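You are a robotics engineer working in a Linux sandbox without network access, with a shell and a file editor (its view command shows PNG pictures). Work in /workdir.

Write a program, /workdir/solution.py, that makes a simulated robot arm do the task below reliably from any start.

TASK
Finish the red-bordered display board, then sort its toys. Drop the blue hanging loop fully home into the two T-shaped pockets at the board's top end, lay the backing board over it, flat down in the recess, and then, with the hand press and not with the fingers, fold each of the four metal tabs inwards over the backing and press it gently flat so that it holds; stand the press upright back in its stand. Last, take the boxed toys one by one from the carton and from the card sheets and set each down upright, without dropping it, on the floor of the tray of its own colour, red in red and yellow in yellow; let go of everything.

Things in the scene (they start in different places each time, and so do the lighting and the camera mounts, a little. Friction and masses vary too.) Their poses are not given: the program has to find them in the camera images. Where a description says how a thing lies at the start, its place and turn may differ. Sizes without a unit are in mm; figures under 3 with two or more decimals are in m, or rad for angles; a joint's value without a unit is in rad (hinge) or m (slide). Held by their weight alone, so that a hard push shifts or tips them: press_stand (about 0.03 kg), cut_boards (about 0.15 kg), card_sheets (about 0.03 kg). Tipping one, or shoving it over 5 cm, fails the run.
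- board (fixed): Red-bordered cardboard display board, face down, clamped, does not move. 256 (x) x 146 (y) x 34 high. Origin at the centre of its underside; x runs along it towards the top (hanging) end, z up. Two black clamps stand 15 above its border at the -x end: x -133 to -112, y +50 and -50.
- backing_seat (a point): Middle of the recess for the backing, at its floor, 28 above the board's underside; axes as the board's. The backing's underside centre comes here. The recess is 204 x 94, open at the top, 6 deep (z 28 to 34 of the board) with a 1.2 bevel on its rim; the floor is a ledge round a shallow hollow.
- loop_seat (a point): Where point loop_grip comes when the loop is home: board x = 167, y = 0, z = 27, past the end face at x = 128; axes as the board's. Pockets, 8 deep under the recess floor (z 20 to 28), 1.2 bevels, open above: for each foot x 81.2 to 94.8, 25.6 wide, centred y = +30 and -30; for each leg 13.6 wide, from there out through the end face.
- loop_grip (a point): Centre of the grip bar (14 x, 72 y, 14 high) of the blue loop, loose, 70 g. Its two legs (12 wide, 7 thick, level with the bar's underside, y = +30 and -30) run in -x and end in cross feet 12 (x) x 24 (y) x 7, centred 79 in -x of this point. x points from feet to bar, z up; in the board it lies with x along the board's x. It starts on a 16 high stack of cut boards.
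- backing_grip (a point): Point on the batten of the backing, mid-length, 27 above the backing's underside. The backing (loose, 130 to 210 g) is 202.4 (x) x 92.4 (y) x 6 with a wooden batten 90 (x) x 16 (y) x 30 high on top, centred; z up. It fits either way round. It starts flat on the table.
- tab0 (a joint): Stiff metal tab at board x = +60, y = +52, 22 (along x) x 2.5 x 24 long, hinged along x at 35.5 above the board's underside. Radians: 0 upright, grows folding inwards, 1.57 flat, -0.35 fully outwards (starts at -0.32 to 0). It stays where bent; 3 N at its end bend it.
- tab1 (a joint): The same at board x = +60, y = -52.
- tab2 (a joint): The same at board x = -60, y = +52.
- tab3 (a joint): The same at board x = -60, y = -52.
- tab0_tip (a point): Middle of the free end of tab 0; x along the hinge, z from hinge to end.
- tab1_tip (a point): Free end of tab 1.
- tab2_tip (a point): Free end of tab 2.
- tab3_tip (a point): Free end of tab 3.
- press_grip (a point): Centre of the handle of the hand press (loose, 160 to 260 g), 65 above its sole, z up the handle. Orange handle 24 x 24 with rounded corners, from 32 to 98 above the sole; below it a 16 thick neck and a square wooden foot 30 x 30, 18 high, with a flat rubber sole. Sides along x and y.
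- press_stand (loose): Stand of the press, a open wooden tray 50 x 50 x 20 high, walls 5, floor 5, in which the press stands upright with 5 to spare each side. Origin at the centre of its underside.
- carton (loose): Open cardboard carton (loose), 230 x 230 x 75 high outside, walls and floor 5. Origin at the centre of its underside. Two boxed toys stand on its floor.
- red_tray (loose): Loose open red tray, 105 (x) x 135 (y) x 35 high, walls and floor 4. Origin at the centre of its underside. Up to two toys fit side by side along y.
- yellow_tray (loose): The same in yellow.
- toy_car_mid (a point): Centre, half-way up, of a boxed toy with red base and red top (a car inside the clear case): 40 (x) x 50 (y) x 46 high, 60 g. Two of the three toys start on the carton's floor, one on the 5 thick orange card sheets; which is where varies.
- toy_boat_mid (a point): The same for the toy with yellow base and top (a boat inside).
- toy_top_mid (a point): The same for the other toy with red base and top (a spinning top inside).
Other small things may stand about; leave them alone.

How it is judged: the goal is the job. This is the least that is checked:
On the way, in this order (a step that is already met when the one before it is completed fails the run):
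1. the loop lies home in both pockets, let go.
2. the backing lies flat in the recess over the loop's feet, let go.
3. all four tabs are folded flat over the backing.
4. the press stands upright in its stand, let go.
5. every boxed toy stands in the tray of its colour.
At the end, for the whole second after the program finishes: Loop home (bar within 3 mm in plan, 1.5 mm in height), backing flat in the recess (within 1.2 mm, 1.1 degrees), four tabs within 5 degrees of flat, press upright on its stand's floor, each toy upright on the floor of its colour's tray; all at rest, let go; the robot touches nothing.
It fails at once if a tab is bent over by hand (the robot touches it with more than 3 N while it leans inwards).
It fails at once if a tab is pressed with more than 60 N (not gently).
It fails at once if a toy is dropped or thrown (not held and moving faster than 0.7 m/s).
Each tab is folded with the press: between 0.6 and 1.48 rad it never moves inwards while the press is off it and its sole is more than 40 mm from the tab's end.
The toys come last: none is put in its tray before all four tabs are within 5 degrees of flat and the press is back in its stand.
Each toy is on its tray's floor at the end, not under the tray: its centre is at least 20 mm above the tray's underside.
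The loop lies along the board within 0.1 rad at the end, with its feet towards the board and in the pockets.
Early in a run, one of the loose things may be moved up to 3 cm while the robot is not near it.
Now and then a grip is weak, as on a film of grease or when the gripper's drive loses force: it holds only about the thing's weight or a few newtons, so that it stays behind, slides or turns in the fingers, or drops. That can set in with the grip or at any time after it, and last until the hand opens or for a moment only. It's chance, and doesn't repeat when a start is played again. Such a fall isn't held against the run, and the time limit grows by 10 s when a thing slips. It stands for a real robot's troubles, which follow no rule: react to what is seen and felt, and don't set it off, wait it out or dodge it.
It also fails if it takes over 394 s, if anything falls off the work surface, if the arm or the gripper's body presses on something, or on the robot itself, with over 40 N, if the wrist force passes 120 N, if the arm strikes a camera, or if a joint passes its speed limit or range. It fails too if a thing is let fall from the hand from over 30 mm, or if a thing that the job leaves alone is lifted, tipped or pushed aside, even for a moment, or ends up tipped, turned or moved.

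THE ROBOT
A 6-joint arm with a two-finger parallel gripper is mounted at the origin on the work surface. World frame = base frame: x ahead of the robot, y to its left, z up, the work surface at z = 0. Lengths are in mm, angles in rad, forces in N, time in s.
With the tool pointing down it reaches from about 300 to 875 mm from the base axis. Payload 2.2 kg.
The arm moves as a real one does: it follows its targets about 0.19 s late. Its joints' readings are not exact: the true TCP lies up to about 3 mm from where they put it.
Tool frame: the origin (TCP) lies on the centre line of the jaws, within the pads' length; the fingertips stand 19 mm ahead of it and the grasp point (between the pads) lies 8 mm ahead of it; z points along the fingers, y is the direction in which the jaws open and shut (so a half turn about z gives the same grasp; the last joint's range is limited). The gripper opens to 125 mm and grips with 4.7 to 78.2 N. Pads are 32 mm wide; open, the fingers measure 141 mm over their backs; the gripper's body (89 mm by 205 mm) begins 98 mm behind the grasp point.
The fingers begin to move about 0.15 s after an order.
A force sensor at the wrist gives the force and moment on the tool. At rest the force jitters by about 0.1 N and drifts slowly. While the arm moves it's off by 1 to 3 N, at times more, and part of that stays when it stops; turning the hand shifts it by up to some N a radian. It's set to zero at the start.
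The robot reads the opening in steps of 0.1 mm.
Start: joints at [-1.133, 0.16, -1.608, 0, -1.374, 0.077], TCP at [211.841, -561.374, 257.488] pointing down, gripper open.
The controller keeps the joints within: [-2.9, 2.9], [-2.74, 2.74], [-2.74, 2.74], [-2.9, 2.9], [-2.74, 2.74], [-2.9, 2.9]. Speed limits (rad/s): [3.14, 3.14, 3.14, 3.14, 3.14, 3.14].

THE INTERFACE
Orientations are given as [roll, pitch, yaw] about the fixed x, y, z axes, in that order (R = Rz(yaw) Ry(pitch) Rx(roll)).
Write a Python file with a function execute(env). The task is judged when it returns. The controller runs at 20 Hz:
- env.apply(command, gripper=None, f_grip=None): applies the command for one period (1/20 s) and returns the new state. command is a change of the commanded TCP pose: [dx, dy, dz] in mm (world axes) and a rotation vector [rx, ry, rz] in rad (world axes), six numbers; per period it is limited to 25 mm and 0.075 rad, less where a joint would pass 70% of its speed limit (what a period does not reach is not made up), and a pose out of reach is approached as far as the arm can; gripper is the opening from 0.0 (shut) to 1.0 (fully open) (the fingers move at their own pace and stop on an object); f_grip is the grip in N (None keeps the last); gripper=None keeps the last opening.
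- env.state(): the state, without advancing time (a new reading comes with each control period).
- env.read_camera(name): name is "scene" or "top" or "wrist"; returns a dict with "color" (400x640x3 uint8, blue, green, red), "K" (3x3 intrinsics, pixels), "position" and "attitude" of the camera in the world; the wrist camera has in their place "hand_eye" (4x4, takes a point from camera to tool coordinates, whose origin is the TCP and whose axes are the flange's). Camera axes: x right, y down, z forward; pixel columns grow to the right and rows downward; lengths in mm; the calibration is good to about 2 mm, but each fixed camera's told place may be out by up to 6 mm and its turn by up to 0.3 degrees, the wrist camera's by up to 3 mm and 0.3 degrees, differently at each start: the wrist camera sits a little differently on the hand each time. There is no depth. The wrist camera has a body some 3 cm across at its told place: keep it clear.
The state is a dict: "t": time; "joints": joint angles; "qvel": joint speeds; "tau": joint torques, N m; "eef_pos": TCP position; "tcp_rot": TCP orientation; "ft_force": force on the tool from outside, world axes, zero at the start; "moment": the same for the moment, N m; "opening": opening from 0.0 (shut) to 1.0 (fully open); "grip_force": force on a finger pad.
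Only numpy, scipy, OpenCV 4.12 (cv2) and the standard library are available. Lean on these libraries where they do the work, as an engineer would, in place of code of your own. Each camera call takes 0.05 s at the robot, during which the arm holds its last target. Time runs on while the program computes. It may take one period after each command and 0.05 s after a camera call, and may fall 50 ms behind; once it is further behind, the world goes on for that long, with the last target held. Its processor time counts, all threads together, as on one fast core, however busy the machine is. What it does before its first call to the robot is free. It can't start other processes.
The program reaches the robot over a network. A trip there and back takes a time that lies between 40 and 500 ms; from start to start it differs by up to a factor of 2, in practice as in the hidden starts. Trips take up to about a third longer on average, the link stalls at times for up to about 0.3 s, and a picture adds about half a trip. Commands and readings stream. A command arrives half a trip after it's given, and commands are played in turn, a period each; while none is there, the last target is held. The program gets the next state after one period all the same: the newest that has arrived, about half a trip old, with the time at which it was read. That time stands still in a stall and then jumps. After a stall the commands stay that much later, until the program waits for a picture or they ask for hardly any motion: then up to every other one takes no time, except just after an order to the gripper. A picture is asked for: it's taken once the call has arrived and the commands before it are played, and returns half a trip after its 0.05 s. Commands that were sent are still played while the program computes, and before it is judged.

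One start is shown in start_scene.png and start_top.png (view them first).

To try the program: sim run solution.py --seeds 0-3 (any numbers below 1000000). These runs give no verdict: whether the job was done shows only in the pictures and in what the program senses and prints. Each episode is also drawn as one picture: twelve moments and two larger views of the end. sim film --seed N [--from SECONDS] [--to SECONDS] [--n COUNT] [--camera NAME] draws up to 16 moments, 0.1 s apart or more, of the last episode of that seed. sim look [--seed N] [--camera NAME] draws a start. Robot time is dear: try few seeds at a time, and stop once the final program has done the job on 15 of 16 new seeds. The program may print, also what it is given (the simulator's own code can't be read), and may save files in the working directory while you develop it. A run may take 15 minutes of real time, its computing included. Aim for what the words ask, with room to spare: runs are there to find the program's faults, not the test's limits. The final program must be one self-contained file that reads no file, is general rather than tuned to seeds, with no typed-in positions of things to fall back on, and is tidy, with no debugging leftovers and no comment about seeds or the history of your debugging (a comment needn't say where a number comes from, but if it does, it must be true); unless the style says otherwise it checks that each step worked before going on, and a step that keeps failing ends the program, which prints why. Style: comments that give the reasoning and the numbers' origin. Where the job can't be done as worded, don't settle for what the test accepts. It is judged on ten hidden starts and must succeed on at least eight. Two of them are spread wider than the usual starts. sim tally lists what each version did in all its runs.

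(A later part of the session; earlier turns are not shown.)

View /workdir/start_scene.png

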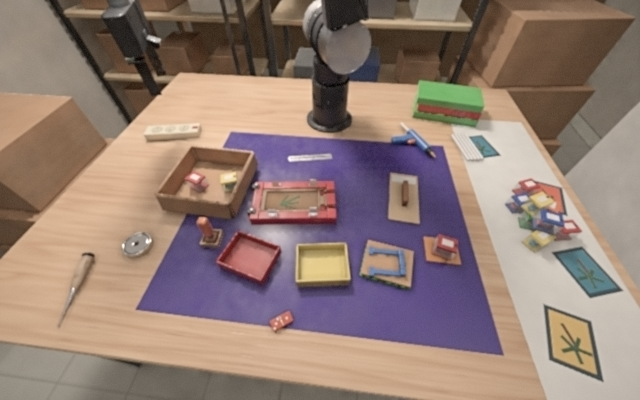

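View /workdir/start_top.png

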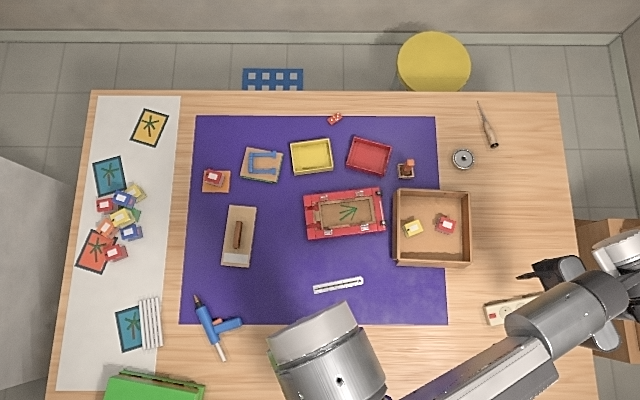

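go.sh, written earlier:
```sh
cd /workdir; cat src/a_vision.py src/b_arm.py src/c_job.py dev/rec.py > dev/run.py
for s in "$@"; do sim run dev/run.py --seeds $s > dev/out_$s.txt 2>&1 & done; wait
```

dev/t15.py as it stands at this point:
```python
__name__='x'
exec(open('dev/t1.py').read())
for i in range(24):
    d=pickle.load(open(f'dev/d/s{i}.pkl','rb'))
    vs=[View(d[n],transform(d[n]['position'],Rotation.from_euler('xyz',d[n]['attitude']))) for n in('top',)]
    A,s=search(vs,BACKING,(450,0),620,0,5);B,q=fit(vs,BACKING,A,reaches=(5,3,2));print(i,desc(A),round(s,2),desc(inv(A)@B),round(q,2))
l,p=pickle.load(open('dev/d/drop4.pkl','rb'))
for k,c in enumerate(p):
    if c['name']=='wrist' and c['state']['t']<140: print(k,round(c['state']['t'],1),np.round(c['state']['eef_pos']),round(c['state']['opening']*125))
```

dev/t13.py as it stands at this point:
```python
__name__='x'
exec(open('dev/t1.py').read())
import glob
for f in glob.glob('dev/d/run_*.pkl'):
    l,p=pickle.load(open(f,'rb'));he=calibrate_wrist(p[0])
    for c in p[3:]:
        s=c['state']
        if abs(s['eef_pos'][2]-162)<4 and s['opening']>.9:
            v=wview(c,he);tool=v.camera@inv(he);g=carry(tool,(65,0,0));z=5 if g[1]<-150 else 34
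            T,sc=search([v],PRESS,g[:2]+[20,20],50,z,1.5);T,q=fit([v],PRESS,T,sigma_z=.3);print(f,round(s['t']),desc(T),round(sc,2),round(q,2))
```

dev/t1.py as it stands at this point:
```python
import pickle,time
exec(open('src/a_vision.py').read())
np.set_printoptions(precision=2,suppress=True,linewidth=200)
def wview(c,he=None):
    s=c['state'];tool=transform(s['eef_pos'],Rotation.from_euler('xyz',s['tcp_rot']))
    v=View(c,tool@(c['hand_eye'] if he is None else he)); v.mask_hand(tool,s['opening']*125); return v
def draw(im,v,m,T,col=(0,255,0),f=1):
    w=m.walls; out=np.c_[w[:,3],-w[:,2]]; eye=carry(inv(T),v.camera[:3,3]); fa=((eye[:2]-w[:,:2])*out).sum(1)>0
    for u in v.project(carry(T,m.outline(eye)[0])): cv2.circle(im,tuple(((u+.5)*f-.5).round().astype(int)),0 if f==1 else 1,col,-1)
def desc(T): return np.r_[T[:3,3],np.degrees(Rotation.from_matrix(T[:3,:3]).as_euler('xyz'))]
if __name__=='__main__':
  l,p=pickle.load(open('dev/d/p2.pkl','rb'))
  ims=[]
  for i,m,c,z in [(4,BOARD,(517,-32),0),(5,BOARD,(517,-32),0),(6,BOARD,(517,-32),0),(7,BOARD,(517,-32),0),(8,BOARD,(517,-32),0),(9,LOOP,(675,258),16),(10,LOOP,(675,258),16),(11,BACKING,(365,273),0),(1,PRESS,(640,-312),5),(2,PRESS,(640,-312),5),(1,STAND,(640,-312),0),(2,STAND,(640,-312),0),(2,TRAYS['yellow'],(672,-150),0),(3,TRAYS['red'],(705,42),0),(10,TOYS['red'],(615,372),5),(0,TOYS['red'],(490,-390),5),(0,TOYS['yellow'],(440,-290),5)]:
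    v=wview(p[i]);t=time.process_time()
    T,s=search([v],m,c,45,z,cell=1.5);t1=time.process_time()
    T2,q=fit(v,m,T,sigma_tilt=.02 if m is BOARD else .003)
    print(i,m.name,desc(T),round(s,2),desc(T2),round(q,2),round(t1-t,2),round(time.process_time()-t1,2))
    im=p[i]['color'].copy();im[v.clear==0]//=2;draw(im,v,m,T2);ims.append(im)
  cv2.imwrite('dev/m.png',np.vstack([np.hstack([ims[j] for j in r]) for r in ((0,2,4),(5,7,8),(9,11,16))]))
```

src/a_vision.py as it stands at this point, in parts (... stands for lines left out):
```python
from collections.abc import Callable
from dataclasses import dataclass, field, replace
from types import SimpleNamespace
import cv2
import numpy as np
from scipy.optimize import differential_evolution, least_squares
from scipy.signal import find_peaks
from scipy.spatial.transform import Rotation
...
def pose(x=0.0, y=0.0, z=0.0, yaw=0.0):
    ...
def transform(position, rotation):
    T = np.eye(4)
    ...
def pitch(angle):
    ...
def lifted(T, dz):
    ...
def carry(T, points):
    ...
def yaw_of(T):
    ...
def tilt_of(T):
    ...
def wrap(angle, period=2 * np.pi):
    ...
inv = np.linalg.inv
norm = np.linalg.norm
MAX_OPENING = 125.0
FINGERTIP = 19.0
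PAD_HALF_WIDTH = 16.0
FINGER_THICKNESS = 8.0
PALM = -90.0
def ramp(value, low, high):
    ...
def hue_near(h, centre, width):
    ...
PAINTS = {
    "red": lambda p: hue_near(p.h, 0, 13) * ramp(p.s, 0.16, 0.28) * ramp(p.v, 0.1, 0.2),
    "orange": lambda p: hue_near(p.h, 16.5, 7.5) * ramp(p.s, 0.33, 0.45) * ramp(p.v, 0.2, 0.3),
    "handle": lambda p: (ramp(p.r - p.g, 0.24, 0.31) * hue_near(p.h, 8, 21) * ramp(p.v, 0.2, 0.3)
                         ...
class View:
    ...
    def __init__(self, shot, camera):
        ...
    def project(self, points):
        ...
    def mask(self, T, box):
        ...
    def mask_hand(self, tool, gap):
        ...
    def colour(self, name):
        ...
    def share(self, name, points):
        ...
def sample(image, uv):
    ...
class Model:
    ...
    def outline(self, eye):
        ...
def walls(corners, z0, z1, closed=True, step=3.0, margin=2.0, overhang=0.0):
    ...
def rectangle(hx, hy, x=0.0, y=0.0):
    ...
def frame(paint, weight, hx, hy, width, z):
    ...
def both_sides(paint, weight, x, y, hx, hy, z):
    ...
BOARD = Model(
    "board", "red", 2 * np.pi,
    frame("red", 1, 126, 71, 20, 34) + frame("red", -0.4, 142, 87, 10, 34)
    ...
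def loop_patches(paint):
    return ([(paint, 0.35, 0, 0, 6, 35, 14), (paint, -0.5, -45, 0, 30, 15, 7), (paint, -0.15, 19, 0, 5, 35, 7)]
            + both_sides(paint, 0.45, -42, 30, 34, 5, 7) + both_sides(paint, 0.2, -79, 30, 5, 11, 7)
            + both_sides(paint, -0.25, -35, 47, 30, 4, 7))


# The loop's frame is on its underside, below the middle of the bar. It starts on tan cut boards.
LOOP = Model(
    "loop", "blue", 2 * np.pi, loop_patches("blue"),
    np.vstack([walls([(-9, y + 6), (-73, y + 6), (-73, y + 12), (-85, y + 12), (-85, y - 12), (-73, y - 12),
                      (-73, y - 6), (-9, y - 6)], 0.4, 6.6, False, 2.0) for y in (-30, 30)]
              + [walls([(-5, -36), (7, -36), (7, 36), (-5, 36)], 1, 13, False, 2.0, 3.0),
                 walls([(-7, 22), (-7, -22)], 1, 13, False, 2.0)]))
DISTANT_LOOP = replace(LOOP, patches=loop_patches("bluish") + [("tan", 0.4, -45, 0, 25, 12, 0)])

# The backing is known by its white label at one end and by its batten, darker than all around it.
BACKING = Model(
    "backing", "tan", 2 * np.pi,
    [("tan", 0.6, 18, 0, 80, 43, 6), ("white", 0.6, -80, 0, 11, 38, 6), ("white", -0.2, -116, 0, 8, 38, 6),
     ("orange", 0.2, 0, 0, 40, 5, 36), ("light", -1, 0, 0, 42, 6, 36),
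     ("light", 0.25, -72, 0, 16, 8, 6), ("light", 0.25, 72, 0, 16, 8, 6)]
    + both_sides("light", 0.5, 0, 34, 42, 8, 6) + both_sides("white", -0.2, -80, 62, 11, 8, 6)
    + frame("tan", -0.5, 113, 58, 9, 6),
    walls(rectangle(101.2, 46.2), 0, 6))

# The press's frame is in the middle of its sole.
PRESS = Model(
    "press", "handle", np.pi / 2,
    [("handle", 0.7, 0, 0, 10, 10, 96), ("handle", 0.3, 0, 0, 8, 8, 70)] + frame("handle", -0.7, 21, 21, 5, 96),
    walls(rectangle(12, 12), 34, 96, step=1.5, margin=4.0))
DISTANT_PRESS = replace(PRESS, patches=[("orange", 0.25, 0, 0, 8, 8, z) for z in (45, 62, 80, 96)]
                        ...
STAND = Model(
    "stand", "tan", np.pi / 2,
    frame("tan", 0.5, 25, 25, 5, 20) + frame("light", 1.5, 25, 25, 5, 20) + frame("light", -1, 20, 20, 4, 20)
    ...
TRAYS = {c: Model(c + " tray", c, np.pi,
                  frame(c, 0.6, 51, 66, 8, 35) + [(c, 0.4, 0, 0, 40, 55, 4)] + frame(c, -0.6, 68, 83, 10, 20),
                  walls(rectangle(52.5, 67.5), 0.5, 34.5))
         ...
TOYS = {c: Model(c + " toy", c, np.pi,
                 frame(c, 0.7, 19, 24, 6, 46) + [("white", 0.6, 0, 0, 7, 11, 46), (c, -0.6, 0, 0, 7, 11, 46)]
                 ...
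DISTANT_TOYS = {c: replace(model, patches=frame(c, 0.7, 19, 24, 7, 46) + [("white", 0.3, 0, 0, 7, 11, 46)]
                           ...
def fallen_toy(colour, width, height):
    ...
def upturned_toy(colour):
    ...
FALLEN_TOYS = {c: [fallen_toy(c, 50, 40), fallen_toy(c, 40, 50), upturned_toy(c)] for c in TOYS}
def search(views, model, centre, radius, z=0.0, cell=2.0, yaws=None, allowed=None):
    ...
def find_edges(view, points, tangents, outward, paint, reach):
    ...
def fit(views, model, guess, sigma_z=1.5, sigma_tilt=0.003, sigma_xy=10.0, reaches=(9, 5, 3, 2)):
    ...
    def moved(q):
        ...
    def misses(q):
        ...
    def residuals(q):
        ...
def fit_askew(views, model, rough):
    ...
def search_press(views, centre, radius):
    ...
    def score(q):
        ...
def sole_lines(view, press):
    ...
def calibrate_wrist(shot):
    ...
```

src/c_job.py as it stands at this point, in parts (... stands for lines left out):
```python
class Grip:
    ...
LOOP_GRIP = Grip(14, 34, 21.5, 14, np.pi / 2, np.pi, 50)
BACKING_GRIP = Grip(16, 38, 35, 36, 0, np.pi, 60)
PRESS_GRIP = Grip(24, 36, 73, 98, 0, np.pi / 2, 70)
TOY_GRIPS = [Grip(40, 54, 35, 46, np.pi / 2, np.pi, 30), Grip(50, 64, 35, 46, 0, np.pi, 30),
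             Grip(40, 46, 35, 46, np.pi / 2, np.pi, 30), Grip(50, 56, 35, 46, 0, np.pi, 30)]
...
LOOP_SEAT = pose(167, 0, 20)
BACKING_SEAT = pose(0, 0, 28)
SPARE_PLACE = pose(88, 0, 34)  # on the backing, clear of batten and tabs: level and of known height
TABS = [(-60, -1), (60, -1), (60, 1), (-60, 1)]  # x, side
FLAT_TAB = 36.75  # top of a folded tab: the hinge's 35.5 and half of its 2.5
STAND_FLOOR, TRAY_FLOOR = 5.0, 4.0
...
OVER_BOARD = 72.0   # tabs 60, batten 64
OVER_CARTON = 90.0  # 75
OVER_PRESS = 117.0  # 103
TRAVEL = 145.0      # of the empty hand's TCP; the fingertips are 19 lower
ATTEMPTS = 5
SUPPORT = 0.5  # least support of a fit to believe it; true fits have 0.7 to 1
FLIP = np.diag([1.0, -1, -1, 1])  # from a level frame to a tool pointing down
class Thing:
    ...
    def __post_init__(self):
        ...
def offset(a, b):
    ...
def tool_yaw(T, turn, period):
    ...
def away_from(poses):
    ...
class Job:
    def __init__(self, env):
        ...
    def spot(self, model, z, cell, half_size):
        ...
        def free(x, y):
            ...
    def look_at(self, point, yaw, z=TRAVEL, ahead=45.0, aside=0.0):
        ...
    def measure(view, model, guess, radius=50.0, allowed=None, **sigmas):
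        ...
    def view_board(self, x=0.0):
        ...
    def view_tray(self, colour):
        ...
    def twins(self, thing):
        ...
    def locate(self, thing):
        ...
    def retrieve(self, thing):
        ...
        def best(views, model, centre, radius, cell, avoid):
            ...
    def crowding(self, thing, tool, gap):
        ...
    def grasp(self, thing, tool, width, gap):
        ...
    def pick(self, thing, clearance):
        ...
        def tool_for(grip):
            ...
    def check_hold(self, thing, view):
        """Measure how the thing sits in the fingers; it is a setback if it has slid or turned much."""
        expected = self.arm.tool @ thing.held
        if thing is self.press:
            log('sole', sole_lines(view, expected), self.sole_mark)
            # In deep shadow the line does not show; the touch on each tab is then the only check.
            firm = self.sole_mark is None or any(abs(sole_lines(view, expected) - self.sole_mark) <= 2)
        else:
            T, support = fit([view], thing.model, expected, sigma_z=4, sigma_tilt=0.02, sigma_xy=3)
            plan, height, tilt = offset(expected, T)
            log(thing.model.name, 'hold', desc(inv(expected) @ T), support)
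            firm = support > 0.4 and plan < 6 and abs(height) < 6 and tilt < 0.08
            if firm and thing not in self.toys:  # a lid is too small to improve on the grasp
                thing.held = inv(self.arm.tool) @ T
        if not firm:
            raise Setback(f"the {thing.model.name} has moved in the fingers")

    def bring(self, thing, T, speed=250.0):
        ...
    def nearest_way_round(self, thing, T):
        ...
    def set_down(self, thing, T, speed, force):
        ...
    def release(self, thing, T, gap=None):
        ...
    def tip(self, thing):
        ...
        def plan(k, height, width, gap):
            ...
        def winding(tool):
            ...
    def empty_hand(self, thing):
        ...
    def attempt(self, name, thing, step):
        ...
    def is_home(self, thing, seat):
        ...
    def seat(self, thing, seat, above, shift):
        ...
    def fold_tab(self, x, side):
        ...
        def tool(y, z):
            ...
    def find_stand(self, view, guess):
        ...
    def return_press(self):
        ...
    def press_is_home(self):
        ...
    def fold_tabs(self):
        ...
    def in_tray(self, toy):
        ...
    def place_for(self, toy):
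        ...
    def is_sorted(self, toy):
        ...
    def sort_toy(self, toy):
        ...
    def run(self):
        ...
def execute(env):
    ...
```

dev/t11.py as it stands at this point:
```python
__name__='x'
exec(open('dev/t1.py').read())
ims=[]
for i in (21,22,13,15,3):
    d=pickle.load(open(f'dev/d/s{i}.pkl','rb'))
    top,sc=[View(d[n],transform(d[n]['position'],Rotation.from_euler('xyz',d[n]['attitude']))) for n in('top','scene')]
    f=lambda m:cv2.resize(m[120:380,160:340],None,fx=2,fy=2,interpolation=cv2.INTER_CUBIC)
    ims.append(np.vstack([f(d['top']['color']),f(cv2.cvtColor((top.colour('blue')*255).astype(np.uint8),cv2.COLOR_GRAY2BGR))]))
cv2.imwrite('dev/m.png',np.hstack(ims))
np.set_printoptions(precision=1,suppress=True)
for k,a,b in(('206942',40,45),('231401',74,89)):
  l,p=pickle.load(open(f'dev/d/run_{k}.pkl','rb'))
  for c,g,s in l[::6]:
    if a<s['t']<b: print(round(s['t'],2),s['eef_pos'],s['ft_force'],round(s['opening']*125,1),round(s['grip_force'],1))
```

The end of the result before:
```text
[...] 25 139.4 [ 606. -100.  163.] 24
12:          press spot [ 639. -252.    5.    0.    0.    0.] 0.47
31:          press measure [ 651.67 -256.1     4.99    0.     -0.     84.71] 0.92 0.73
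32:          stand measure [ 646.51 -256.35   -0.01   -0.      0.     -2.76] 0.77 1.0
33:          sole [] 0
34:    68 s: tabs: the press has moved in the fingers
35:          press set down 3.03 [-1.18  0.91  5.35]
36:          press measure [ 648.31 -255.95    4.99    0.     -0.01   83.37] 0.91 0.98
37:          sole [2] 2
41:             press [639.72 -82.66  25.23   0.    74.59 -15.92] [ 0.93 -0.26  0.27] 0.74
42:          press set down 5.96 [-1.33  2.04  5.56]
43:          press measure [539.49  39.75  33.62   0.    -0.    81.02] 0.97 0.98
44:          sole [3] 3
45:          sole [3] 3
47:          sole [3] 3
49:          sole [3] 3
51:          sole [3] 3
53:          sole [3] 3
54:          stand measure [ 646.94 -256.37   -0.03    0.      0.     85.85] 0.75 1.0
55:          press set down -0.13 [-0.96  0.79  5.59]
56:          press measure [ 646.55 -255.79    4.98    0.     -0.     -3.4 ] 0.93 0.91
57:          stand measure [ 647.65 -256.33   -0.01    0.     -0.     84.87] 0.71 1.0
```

```bash
cd /workdir; cat > dev/t15.py <<'E'
__name__='x'
exec(open('dev/t1.py').read())
l,p=pickle.load(open('dev/d/drop4.pkl','rb'))
he=calibrate_wrist(p[0]);ims=[]
for k in (12,15):
    v=wview(p[k],he);rough,s=search([v],PRESS,(639,-252),50,5,1.5);print(desc(rough),s)
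    fs=[fit([v],PRESS,rough@pose(yaw=t),sigma_z=.3) for t in np.linspace(0,np.pi/2,5,endpoint=False)]
    for T,q in fs:print('  ',desc(T),q)
    T=max(fs,key=lambda f:f[1])[0]
    im=cv2.resize(p[k]['color'],None,fx=4,fy=4,interpolation=cv2.INTER_CUBIC);draw(im,v,PRESS,T,f=4)
    u=(v.project(carry(T,(0,0,96)))*4).astype(int);ims.append(im[u[1]-300:u[1]+300,u[0]-300:u[0]+300])
ims2=[cv2.resize(p[k]['color'],(600,375)) for k in(13,16)]
cv2.imwrite('dev/m.png',np.vstack([np.hstack(ims),np.hstack(ims2)]))
v=wview(p[8],he);T,s=search([v],BACKING,(345,360),50,0,3);print(desc(T),s,fit([v],BACKING,T)[1])
E
python3 dev/t15.py
```

View /workdir/dev/m.png

```text
[ 650.48 -255.81    5.      0.      0.     78.75] 0.9171085357666016
   [ 651.67 -256.1     4.99    0.     -0.     84.71] 0.734375
   [ 650.67 -255.98    5.      0.     -0.     87.03] 0.703125
   [ 648.34 -254.38    5.     -0.      0.    110.31] 0.609375
   [ 649.01 -255.53    5.     -0.      0.    138.44] 0.6875
   [ 648.46 -255.74    5.     -0.      0.    151.42] 0.671875
[ 651.  -256.5    5.     0.     0.     0. ] 0.9188567996025085
   [ 648.31 -255.95    5.      0.01   -0.     -4.07] 0.921875
   [ 648.34 -256.05    5.      0.     -0.      0.92] 0.96875
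   [ 648.21 -254.47    5.     -0.     -0.     28.15] 0.734375
   [ 648.23 -255.6     5.     -0.      0.     75.11] 0.9375
   [ 648.23 -256.01    5.      0.     -0.01   82.25] 0.984375
[339.01 380.35   0.     0.     0.     8.28] 1.283794641494751 1.0
```

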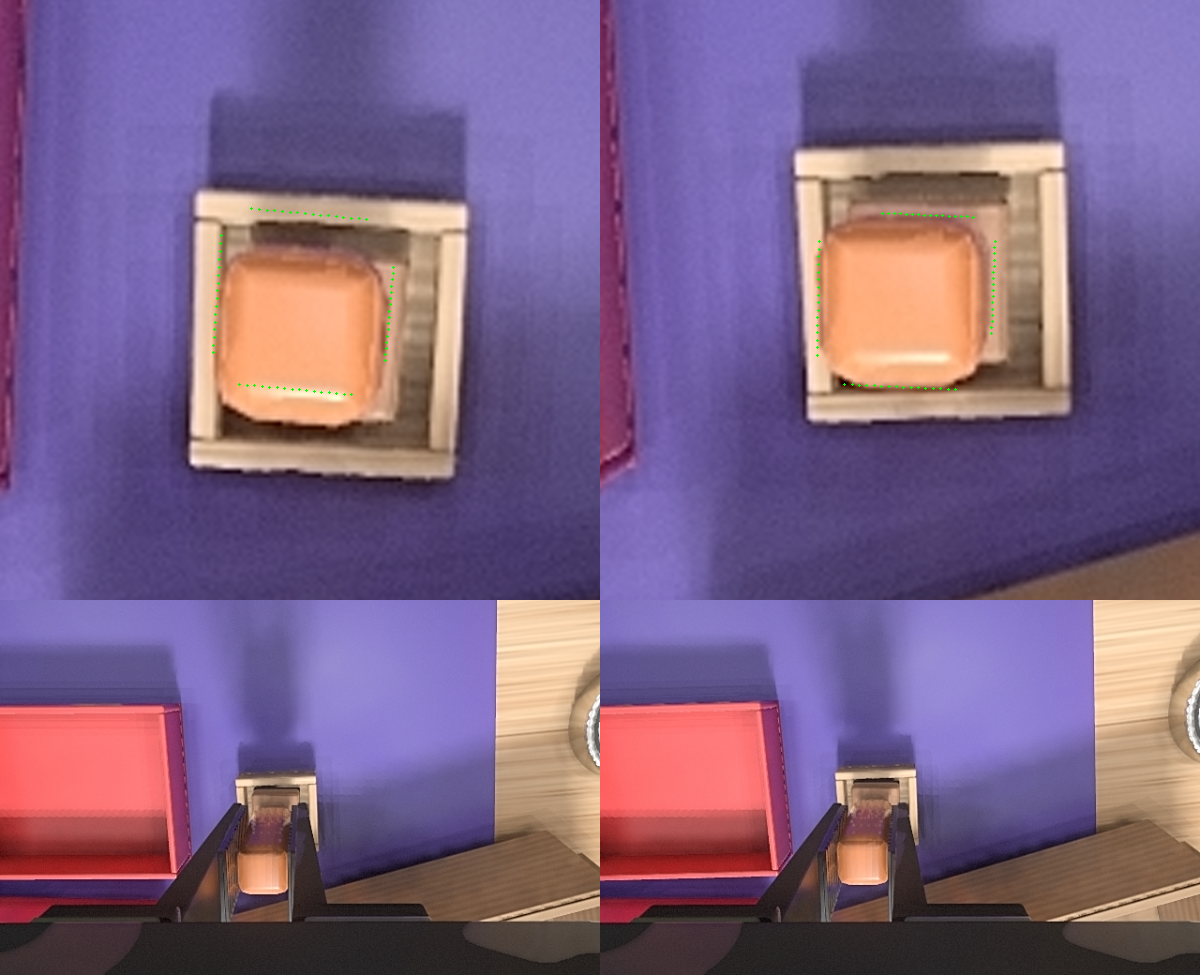

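```bash
cd /workdir; cat > dev/t15.py <<'E'
__name__='x'
exec(open('dev/t1.py').read())
import glob
ims=[]
P2=replace(PRESS,patches=[("handle", 0.5, 0, 0, 11, 11, 96), ("orange", 0.5, 0, 0, 11, 11, 96)] + frame("handle", -0.7, 19, 19, 5, 96))
for f in sorted(glob.glob('dev/d/run_*.pkl')):
  l,p=pickle.load(open(f,'rb'))
  he=calibrate_wrist(p[0])
  for c in p:
    if c['name']!='wrist' or abs(c['state']['eef_pos'][2]-165)>1 or c['state']['opening']<.9: continue
    v=wview(c,he);s=c['state'];ctr=carry(transform(s['eef_pos'],Rotation.from_euler('xyz',s['tcp_rot'])),(65,0,0))
    z=5 if abs(ctr[1])>130 else 34
    o=[]
    for m in (PRESS,P2):
        rough,sc=search([v],m,ctr,50,z,1.5)
        T,q=max([fit([v],PRESS,rough@pose(yaw=t),sigma_z=.3,reaches=(9,5,3,2) if m is PRESS else (6,4,3,2)) for t in np.linspace(0,np.pi/2,5,endpoint=False)],key=lambda f:f[1])
        o+=[np.r_[sc,(rough-T)[:2,3],T[:2,3],np.degrees(yaw_of(T))%90,q]]
    print(f[-10:-4],*o)
    im=cv2.resize(c['color'],None,fx=3,fy=3,interpolation=cv2.INTER_CUBIC);draw(im,v,PRESS,T,f=3)
    u=(v.project(carry(T,(0,0,96)))*3).astype(int);ims.append(cv2.getRectSubPix(im,(260,260),tuple(u*1.)))
ims+=[ims[0]*0]*(-len(ims)%6)
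cv2.imwrite('dev/m.png',np.vstack([np.hstack(ims[i:i+6]) for i in range(0,len(ims),6)]))
E
python3 dev/t15.py
```

View /workdir/dev/m.png

```text
207998 [   0.92   -1.18    0.26  651.64 -256.07   85.51    0.77] [   0.8    -0.65    0.74  647.13 -255.74   86.08    0.97]
207998 [   0.91    2.01   -0.06  648.17 -255.96   81.68    1.  ] [   0.79   -1.09   -0.01  648.28 -256.01    1.83    0.98]
207998 [  0.97   0.23   0.99 539.47  39.78  82.3    1.  ] [  0.87  -1.15  -0.13 539.49  39.76  82.13   1.  ]
207998 [   0.93    3.33   -0.58  646.58 -255.8    86.74    0.91] [   0.8     0.33   -0.57  646.59 -255.8    87.13    0.89]
241229 [   0.97   -0.01   -2.37  662.92 -249.54   88.45    0.98] [   0.88   -0.02   -0.89  662.93 -249.52   88.31    0.98]
244062 [   0.99    1.5    -0.67  631.46 -341.3     7.74    0.94] [   0.91   -0.06   -0.66  631.51 -341.31    8.2     0.92]
244062 [   0.99    1.4    -1.66  633.34 -340.56    5.38    0.97] [   0.89   -0.33   -0.75  633.33 -340.58    4.63    0.94]
```

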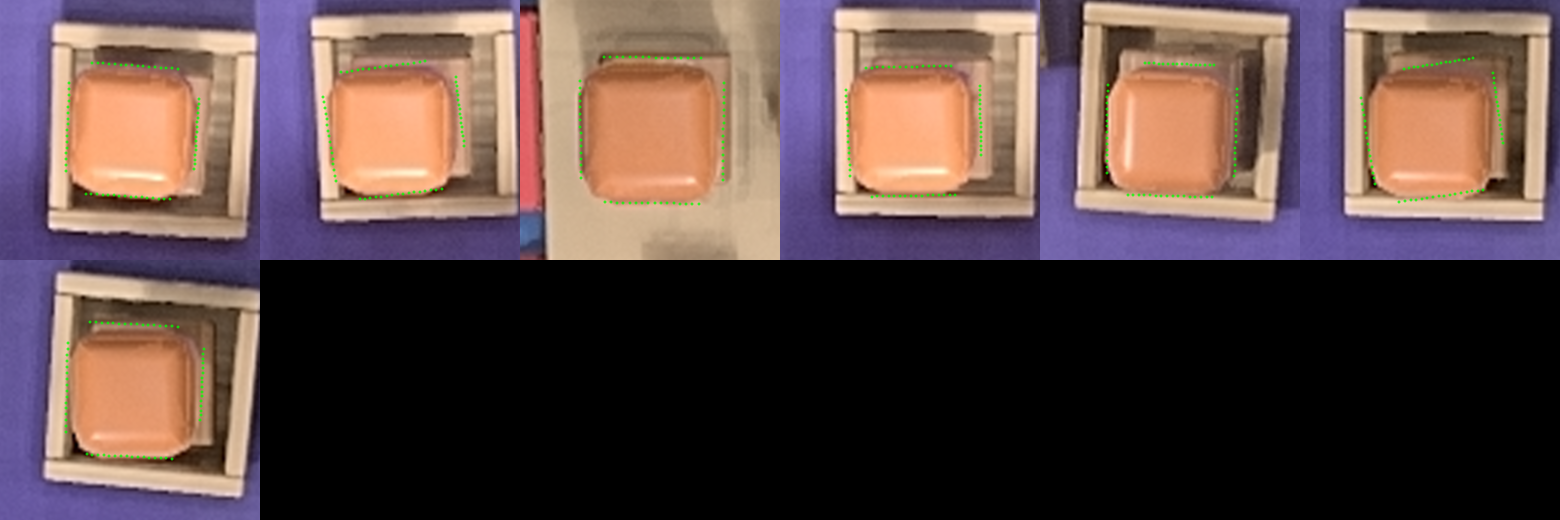

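```bash
cd /workdir; python3 - <<'E'
p='src/a_vision.py';s=open(p).read()
s=s.replace('''[("handle", 0.7, 0, 0, 10, 10, 96), ("handle", 0.3, 0, 0, 8, 8, 70)] + frame("handle", -0.7, 21, 21, 5, 96),''','''[(paint, 0.5, 0, 0, 11, 11, 96) for paint in ("handle", "orange")] + frame("handle", -0.7, 19, 19, 5, 96),''')
open(p,'w').write(s)
p='src/c_job.py';s=open(p).read()
s=s.replace("# In deep shadow the line does not show; the touch on each tab is then the only check.","# If no line was seen at the grasp, the touch on each tab is the only check.")
open(p,'w').write(s)
E
sed -i 's/reaches=(9,5,3,2) if m is PRESS else (6,4,3,2)/reaches=(9,5,3,2)/' dev/t15.py; python3 dev/t15.py; sh dev/go.sh 100 101 102 103; for s in 100 101 102 103; do echo == $s; cut -c1-150 dev/out_$s.txt | grep -v "^          "; done
```

```text
207998 [   0.8     2.52    0.59  643.96 -255.59   87.82    1.  ] [   0.8     2.52    0.59  643.96 -255.59   87.82    1.  ]
207998 [   0.79   -1.17    0.04  648.36 -256.06    0.93    0.97] [   0.79   -1.17    0.04  648.36 -256.06    0.93    0.97]
207998 [  0.87  -1.15  -0.13 539.49  39.76  81.96   1.  ] [  0.87  -1.15  -0.13 539.49  39.76  81.96   1.  ]
207998 [   0.8     0.35   -0.57  646.56 -255.8    86.83    0.91] [   0.8     0.35   -0.57  646.56 -255.8    86.83    0.91]
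241229 [   0.88   -0.02   -0.9   662.93 -249.51   88.26    0.98] [   0.88   -0.02   -0.9   662.93 -249.51   88.26    0.98]
244062 [   0.91   -0.03   -0.77  631.49 -341.2     9.36    0.92] [   0.91   -0.03   -0.77  631.49 -341.2     9.36    0.92]
244062 [   0.89   -0.34   -0.79  633.34 -340.54    5.77    0.92] [   0.89   -0.34   -0.79  633.34 -340.54    5.77    0.92]
== 100
seed 100: ran (224.36 s, 3.88 s of it while the program computed)
  peaks (forces smoothed over 0.04 s; joint_speed as a share of its limit): {'wrist_N': 23.79, 'joint_speed': 0.65}
  printed:
    9 s: finding the board: done
    35 s: loop: done
    61 s: backing: done
    139 s: tabs: done
    141 s: finding the red tray: done
    144 s: finding the yellow tray: done
    170 s: red toy: done
    195 s: red toy: done
    223 s: yellow toy: done
    key 234046
seed 100 drawn, picture: /workdir/pics/film_65_100.png
1 run
== 101
seed 101: ran (191.87 s, 10.94 s of it while the program computed)
  peaks (forces smoothed over 0.04 s; joint_speed as a share of its limit): {'wrist_N': 23.67, 'joint_speed': 0.43}
  printed:
    8 s: finding the board: done
    33 s: loop: done
    56 s: backing: the backing is not home
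    90 s: backing: the backing is not home
    123 s: backing: the backing is not home
    156 s: backing: the backing is not home
    189 s: backing: the backing is not home
    Giving up: backing failed 5 times; the last time, the backing is not home.
    key 221930
seed 101 drawn, picture: /workdir/pics/film_64_101.png
1 run
== 102
seed 102: ran (167.68 s, 4.37 s of it while the program computed)
  peaks (forces smoothed over 0.04 s; joint_speed as a share of its limit): {'wrist_N': 47.5, 'joint_speed': 0.4}
  printed:
    9 s: finding the board: done
    34 s: loop: the loop is not home
    75 s: loop: the loop is not home
    113 s: loop: the loop is not home
    132 s: loop: the grip is down to 5 N
    165 s: loop: the loop is not home
    Giving up: loop failed 5 times; the last time, the loop is not home.
    key 216776
seed 102 drawn, picture: /workdir/pics/film_63_102.png
1 run
== 103
seed 103: ran (157.88 s, 6.08 s of it while the program computed)
  peaks (forces smoothed over 0.04 s; joint_speed as a share of its limit): {'wrist_N': 29.06, 'joint_speed': 0.43}
  printed:
    8 s: finding the board: done
    34 s: loop: done
    58 s: backing: the backing is not home
    80 s: backing: the grip is down to 9 N
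    106 s: backing: the backing is not home
    129 s: backing: the grip is down to 10 N
    155 s: backing: the backing is not home
    Giving up: backing failed 5 times; the last time, the backing is not home.
    key 227565
seed 103 drawn, picture: /workdir/pics/film_62_103.png
1 run
```

```bash
cd /workdir; for s in 101 102 103; do echo == $s; cut -c1-150 dev/out_$s.txt | grep -v spot| head -48; done; grep seated dev/out_100.txt
```

```text
== 101
seed 101: ran (191.87 s, 10.94 s of it while the program computed)
  peaks (forces smoothed over 0.04 s; joint_speed as a share of its limit): {'wrist_N': 23.67, 'joint_speed': 0.43}
  printed:
          board measure [502.06 -45.69  -1.7    0.03  -0.01  91.9 ] 0.95 0.94
    8 s: finding the board: done
          loop measure [653.47 255.15  15.17  -0.01  -0.   112.69] 0.99 0.88
          loop hold [-0.38  0.24 -2.74  0.57 -0.61  0.18] 0.97
          loop hold [ 0.24 -0.23  0.47 -0.02 -0.01 -0.11] 0.79
          board in hand [-1.7  -1.23  0.01  0.   -0.   -0.08] 0.83
          loop set down 0.32 [-3.92  5.8  12.95]
          board measure [502.79 -46.07  -1.7    0.03  -0.06  91.89] 0.88 0.98
          loop seated [-0.5  -0.9   0.43  0.14  0.28  0.07] 0.83
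    33 s: loop: done
          backing measure [422.51 163.23  -0.86   0.     0.     5.64] 1.43 0.97
          backing hold [-0.3  -0.29 -0.25  0.06 -0.07  0.17] 0.99
          backing hold [ 0.15 -0.03 -0.14  0.05  0.13 -0.01] 0.99
          board in hand [ 2.24 -0.86  0.09 -0.01  0.01 -0.01] 0.99
          backing set down 6.31 [-3.08 -0.84 15.37]
          board measure [502.03 -45.6   -1.55   0.04   0.01  91.89] 0.8 0.79
          backing seated [-2.51  0.82  5.47  0.02  2.56 -0.08] 1.0
    56 s: backing: the backing is not home
          lead [507.58 -43.73  34.  ]
             fit 0 [502.72 -42.81  33.06   0.     0.05 -87.86] 1.39 0.84
          board measure [501.97 -45.53  -1.67   0.03   0.    91.89] 0.8 0.8
          backing seated [ 2.5  -0.95  5.61  0.05 -2.54 -0.1 ] 1.0
          backing hold [-0.94 -0.38 -2.04  0.01  1.45  0.18] 0.98
          backing hold [ 0.1   0.04  0.5   0.    0.95 -0.07] 0.98
          board in hand [ 1.71 -1.36 -0.03  0.   -0.02 -0.02] 0.99
          backing set down -3.0 None
          board measure [501.94 -45.55  -1.69   0.03   0.01  91.9 ] 0.8 0.81
          backing seated [-1.75  1.11  5.6  -0.01  2.37 -0.22] 1.0
    90 s: backing: the backing is not home
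          lead [507.29 -43.69  34.  ]
             fit 0 [502.91 -43.68  33.29  -0.     0.04 -88.  ] 1.37 0.83
          board measure [501.98 -45.5   -1.55   0.04   0.01  91.9 ] 0.8 0.84
          backing seated [ 1.85 -1.09  5.47  0.06 -2.2  -0.16] 1.0
          backing hold [-1.05 -0.37 -2.27  0.    1.49  0.16] 0.98
          backing hold [ 0.12  0.04  0.47  0.01  0.91 -0.05] 0.98
          board in hand [ 1.68 -1.41 -0.06  0.   -0.03 -0.03] 0.99
          backing set down 3.88 [-2.87 -2.03 14.03]
          board measure [501.93 -45.56  -1.68   0.03   0.    91.9 ] 0.81 0.86
          backing seated [-1.61  0.99  5.61 -0.1   2.45  0.01] 1.0
    123 s: backing: the backing is not home
          lead [507.36 -43.69  34.  ]
             fit 0 [502.79 -43.72  32.84   0.     0.06 -87.74] 1.37 0.86
          board measure [501.99 -45.51  -1.5    0.04   0.01  91.9 ] 0.8 0.87
          backing seated [ 1.64 -1.01  5.53  0.16 -2.34  0.03] 1.0
          backing hold [-0.85 -0.36 -1.79  0.05  1.52  0.14] 0.98
== 102
seed 102: ran (167.68 s, 4.37 s of it while the program computed)
  peaks (forces smoothed over 0.04 s; joint_speed as a share of its limit): {'wrist_N': 47.5, 'joint_speed': 0.4}
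  printed:
          board measure [496.32 -34.94  -0.39   0.01  -0.    86.7 ] 0.96 0.97
    9 s: finding the board: done
          loop measure [552.63 228.76  16.3    0.01   0.    80.44] 0.99 0.97
          loop hold [-0.15  0.59  0.32  0.08 -0.29 -0.02] 0.95
          loop hold [ 0.11 -0.    0.24  0.02 -0.07  0.07] 0.95
          board in hand [-0.88 -0.85  0.03  0.    0.   -0.03] 0.95
          loop set down 0.03 [-3.31  0.69 15.02]
          board measure [496.89 -35.5   -0.39  -0.01   0.02 -93.29] 0.9 0.9
          loop seated [ 0. -0. -0.  0.  0. -0.] 0.0
    34 s: loop: the loop is not home
          lead [502.83 130.85  18.  ]
             fit 0 [508.57 130.98  20.2    0.01  -0.02  86.29] 0.98 0.9
          loop hold [-0.22  0.84 -0.1   0.24 -0.25  0.14] 0.96
          loop hold [ 0.05 -0.15  0.28 -0.03 -0.19 -0.13] 0.89
          board in hand [-1.23 -0.05  0.04  0.   -0.   -0.02] 0.86
          loop set down 13.5 [-4.54  0.44 14.16]
          board measure [495.81 -34.42  -0.36   0.01   0.03  86.74] 0.99 0.93
          loop seated [ 0.  0.  0. -0.  0.  0.] 0.0
    75 s: loop: the loop is not home
          lead [ 491.28 -197.     34.  ]
             fit 0 [ 487.59 -196.23   34.13   -0.01   -0.01  -93.64] 0.98 0.93
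          loop hold [-0.   -0.29  0.35 -0.32  0.03  0.07] 0.85
          loop hold [ 0.01  0.03  0.26 -0.13 -0.12  0.01] 0.87
          board in hand [-1.38 -3.81  0.03  0.01 -0.01  0.15] 0.7
          loop set down 0.29 [-4.28  0.78 13.95]
          board measure [496.95 -35.51  -0.46   0.01   0.01 -93.27] 0.9 0.89
          loop seated [ 0.  0.  0.  0.  0. -0.] 0.0
    113 s: loop: the loop is not home
          lead [504.62 130.74  18.  ]
             fit 0 [508.52 130.68  20.24   0.01  -0.02  86.29] 0.97 0.9
    132 s: loop: the grip is down to 5 N
          loop measure [508.22 131.33  20.09   0.    -0.    86.49] 0.98 0.93
          loop hold [-0.2   0.5   0.02  0.27 -0.33 -0.02] 0.97
          loop hold [ 0.25 -0.07  0.62 -0.36 -0.05  0.01] 0.94
          board in hand [-1.22 -0.12  0.01 -0.01 -0.01 -0.  ] 0.85
          loop set down 14.27 [-2.94  0.78 13.97]
          board measure [495.78 -34.37  -0.43   0.01   0.03  86.75] 0.98 0.93
          loop seated [ 0. -0.  0.  0.  0. -0.] 0.0
    165 s: loop: the loop is not home
    Giving up: loop failed 5 times; the last time, the loop is not home.
    key 216776
seed 102 drawn, picture: /workdir/pics/film_63_102.png
1 run
== 103
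seed 103: ran (157.88 s, 6.08 s of it while the program computed)
  peaks (forces smoothed over 0.04 s; joint_speed as a share of its limit): {'wrist_N': 29.06, 'joint_speed': 0.43}
  printed:
          board measure [500.87   9.67  -0.19   0.02  -0.01  96.23] 1.03 0.99
    8 s: finding the board: done
          loop measure [606.88 351.13  15.58  -0.    -0.   125.68] 0.99 0.86
          loop hold [ 0.11  0.04  1.17  0.74 -0.54 -0.28] 0.95
          loop hold [-0.11  0.09  0.26 -0.38  0.27  0.1 ] 0.85
          board in hand [-0.89 -0.6  -0.    0.01  0.    0.01] 0.92
          loop set down -0.04 [-3.    0.05 14.01]
          board measure [501.16   9.22  -0.22   0.02  -0.04  96.23] 0.92 0.98
          loop seated [ 0.1  -0.75 -0.12  0.5   0.19  0.18] 0.79
    34 s: loop: done
          backing measure [435.1  250.2    0.15  -0.     0.01 -21.32] 1.31 0.94
          backing hold [ 0.14  0.17  0.05  0.12 -0.12 -0.11] 0.98
          backing hold [ 0.15 -0.12  0.06 -0.02  0.04  0.05] 0.98
          board in hand [ 1.22 -0.88  0.1  -0.01  0.01  0.02] 0.99
          backing set down 6.54 [-2.84 -1.14 14.52]
          board measure [500.65   9.67  -0.06   0.03  -0.02  96.22] 0.85 0.76
          backing seated [-0.82  1.55  6.33  0.07  0.53 -0.23] 1.0
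    58 s: backing: the backing is not home
          lead [505.88  11.    34.  ]
             fit 0 [502.2   10.81  34.07  -0.01   0.1  -83.97] 1.33 1.0
          board measure [500.82   9.73  -0.25   0.01  -0.01  96.21] 0.87 0.73
          backing seated [ 0.76 -1.49  6.5  -0.06 -0.66 -0.25] 1.0
    80 s: backing: the grip is down to 9 N
          backing measure [502.46  11.3   34.98  -0.     0.05 -84.09] 1.36 1.0
          board measure [500.9    9.7   -0.34  -0.    -0.    96.24] 0.87 0.81
          backing seated [ 0.76 -0.82  6.53 -0.11 -0.75 -0.14] 1.0
          backing hold [ 0.45  0.   -0.96 -0.04  0.55 -0.02] 0.99
          backing hold [0.05 0.01 0.13 0.   0.18 0.  ] 0.98
          board in hand [ 0.67 -1.11  0.12 -0.01  0.01 -0.  ] 0.99
          backing set down 6.52 [-2.54 -0.9  15.  ]
          board measure [500.88   9.71  -0.28   0.01  -0.01  96.25] 0.87 0.79
          backing seated [-0.45  1.45  6.34  0.23  0.99 -0.36] 1.0
    106 s: backing: the backing is not home
          lead [505.89  10.98  34.  ]
             fit 0 [502.26  10.69  34.12  -0.     0.1  -83.97] 1.33 0.99
          board measure [500.91   9.76  -0.38  -0.    -0.01  96.23] 0.87 0.78
          backing seated [ 0.48 -1.41  6.48 -0.19 -0.93 -0.35] 1.0
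    129 s: backing: the grip is down to 10 N
          backing measure [502.48  11.19  34.94  -0.     0.05 -84.12] 1.36 1.0
          board measure [500.9    9.72  -0.38   0.    -0.01  96.23] 0.87 0.77
          backing seated [ 0.76 -0.85  6.53 -0.23 -0.51 -0.14] 1.0
          backing hold [ 0.43  0.03 -4.63 -0.04  0.39 -0.03] 0.99
          backing hold [ 0.08  0.01 -0.16 -0.02  0.08 -0.02] 0.99
          board in hand [ 0.67 -1.1   0.11 -0.01  0.02  0.02] 0.99
          backing set down 6.5 [-2.82 -1.05 14.82]
          loop seated [ 0.42 -0.62  0.2  -0.01  0.14  0.26] 0.86
          backing seated [-0.51 -0.67  0.08 -0.21 -0.14 -0.01] 1.0
```

```bash
cd /workdir; cat dev/pics.py; cat > dev/t16.py <<'E'
__name__='x'
exec(open('dev/t1.py').read())
ims=[]
for k in (227565,221930):
  l,p=pickle.load(open(f'dev/d/run_{k}.pkl','rb'))
  cs=[c for c in p if c['name']=='wrist' and 28<c['state']['t']<60]
  print([round(c['state']['t']) for c in cs])
  ims.append(np.vstack([cv2.resize(cs[j]['color'],None,fx=1.5,fy=1.5,interpolation=cv2.INTER_CUBIC) for j in (0,3,4)]))
cv2.imwrite('dev/m.png',np.hstack(ims))
E
python3 dev/t16.py
```

View /workdir/dev/m.png

```text
import pickle,cv2,numpy as np,sys
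l,p=pickle.load(open(f'dev/d/run_{sys.argv[1]}.pkl','rb'))
t0,t1=(float(x) for x in sys.argv[2:4]) if len(sys.argv)>2 else (0,999)
ims=[]
for i,c in enumerate(p):
    if t0<=c['state']['t']<=t1:
        m=c['color'].copy();cv2.putText(m,f"{i} t={c['state']['t']:.0f}",(5,392),0,.8,(255,255,255),2);ims.append(m)
n=3 if len(ims)<=12 else 4
ims+=[0*ims[0]]*(-len(ims)%n)
m=np.vstack([np.hstack(ims[i:i+n]) for i in range(0,len(ims),n)])
cv2.imwrite('dev/m.png',m if n==3 else cv2.resize(m,None,fx=.7,fy=.7,interpolation=cv2.INTER_AREA))
[34, 37, 47, 50, 58]
[33, 36, 45, 49, 56, 60]
```

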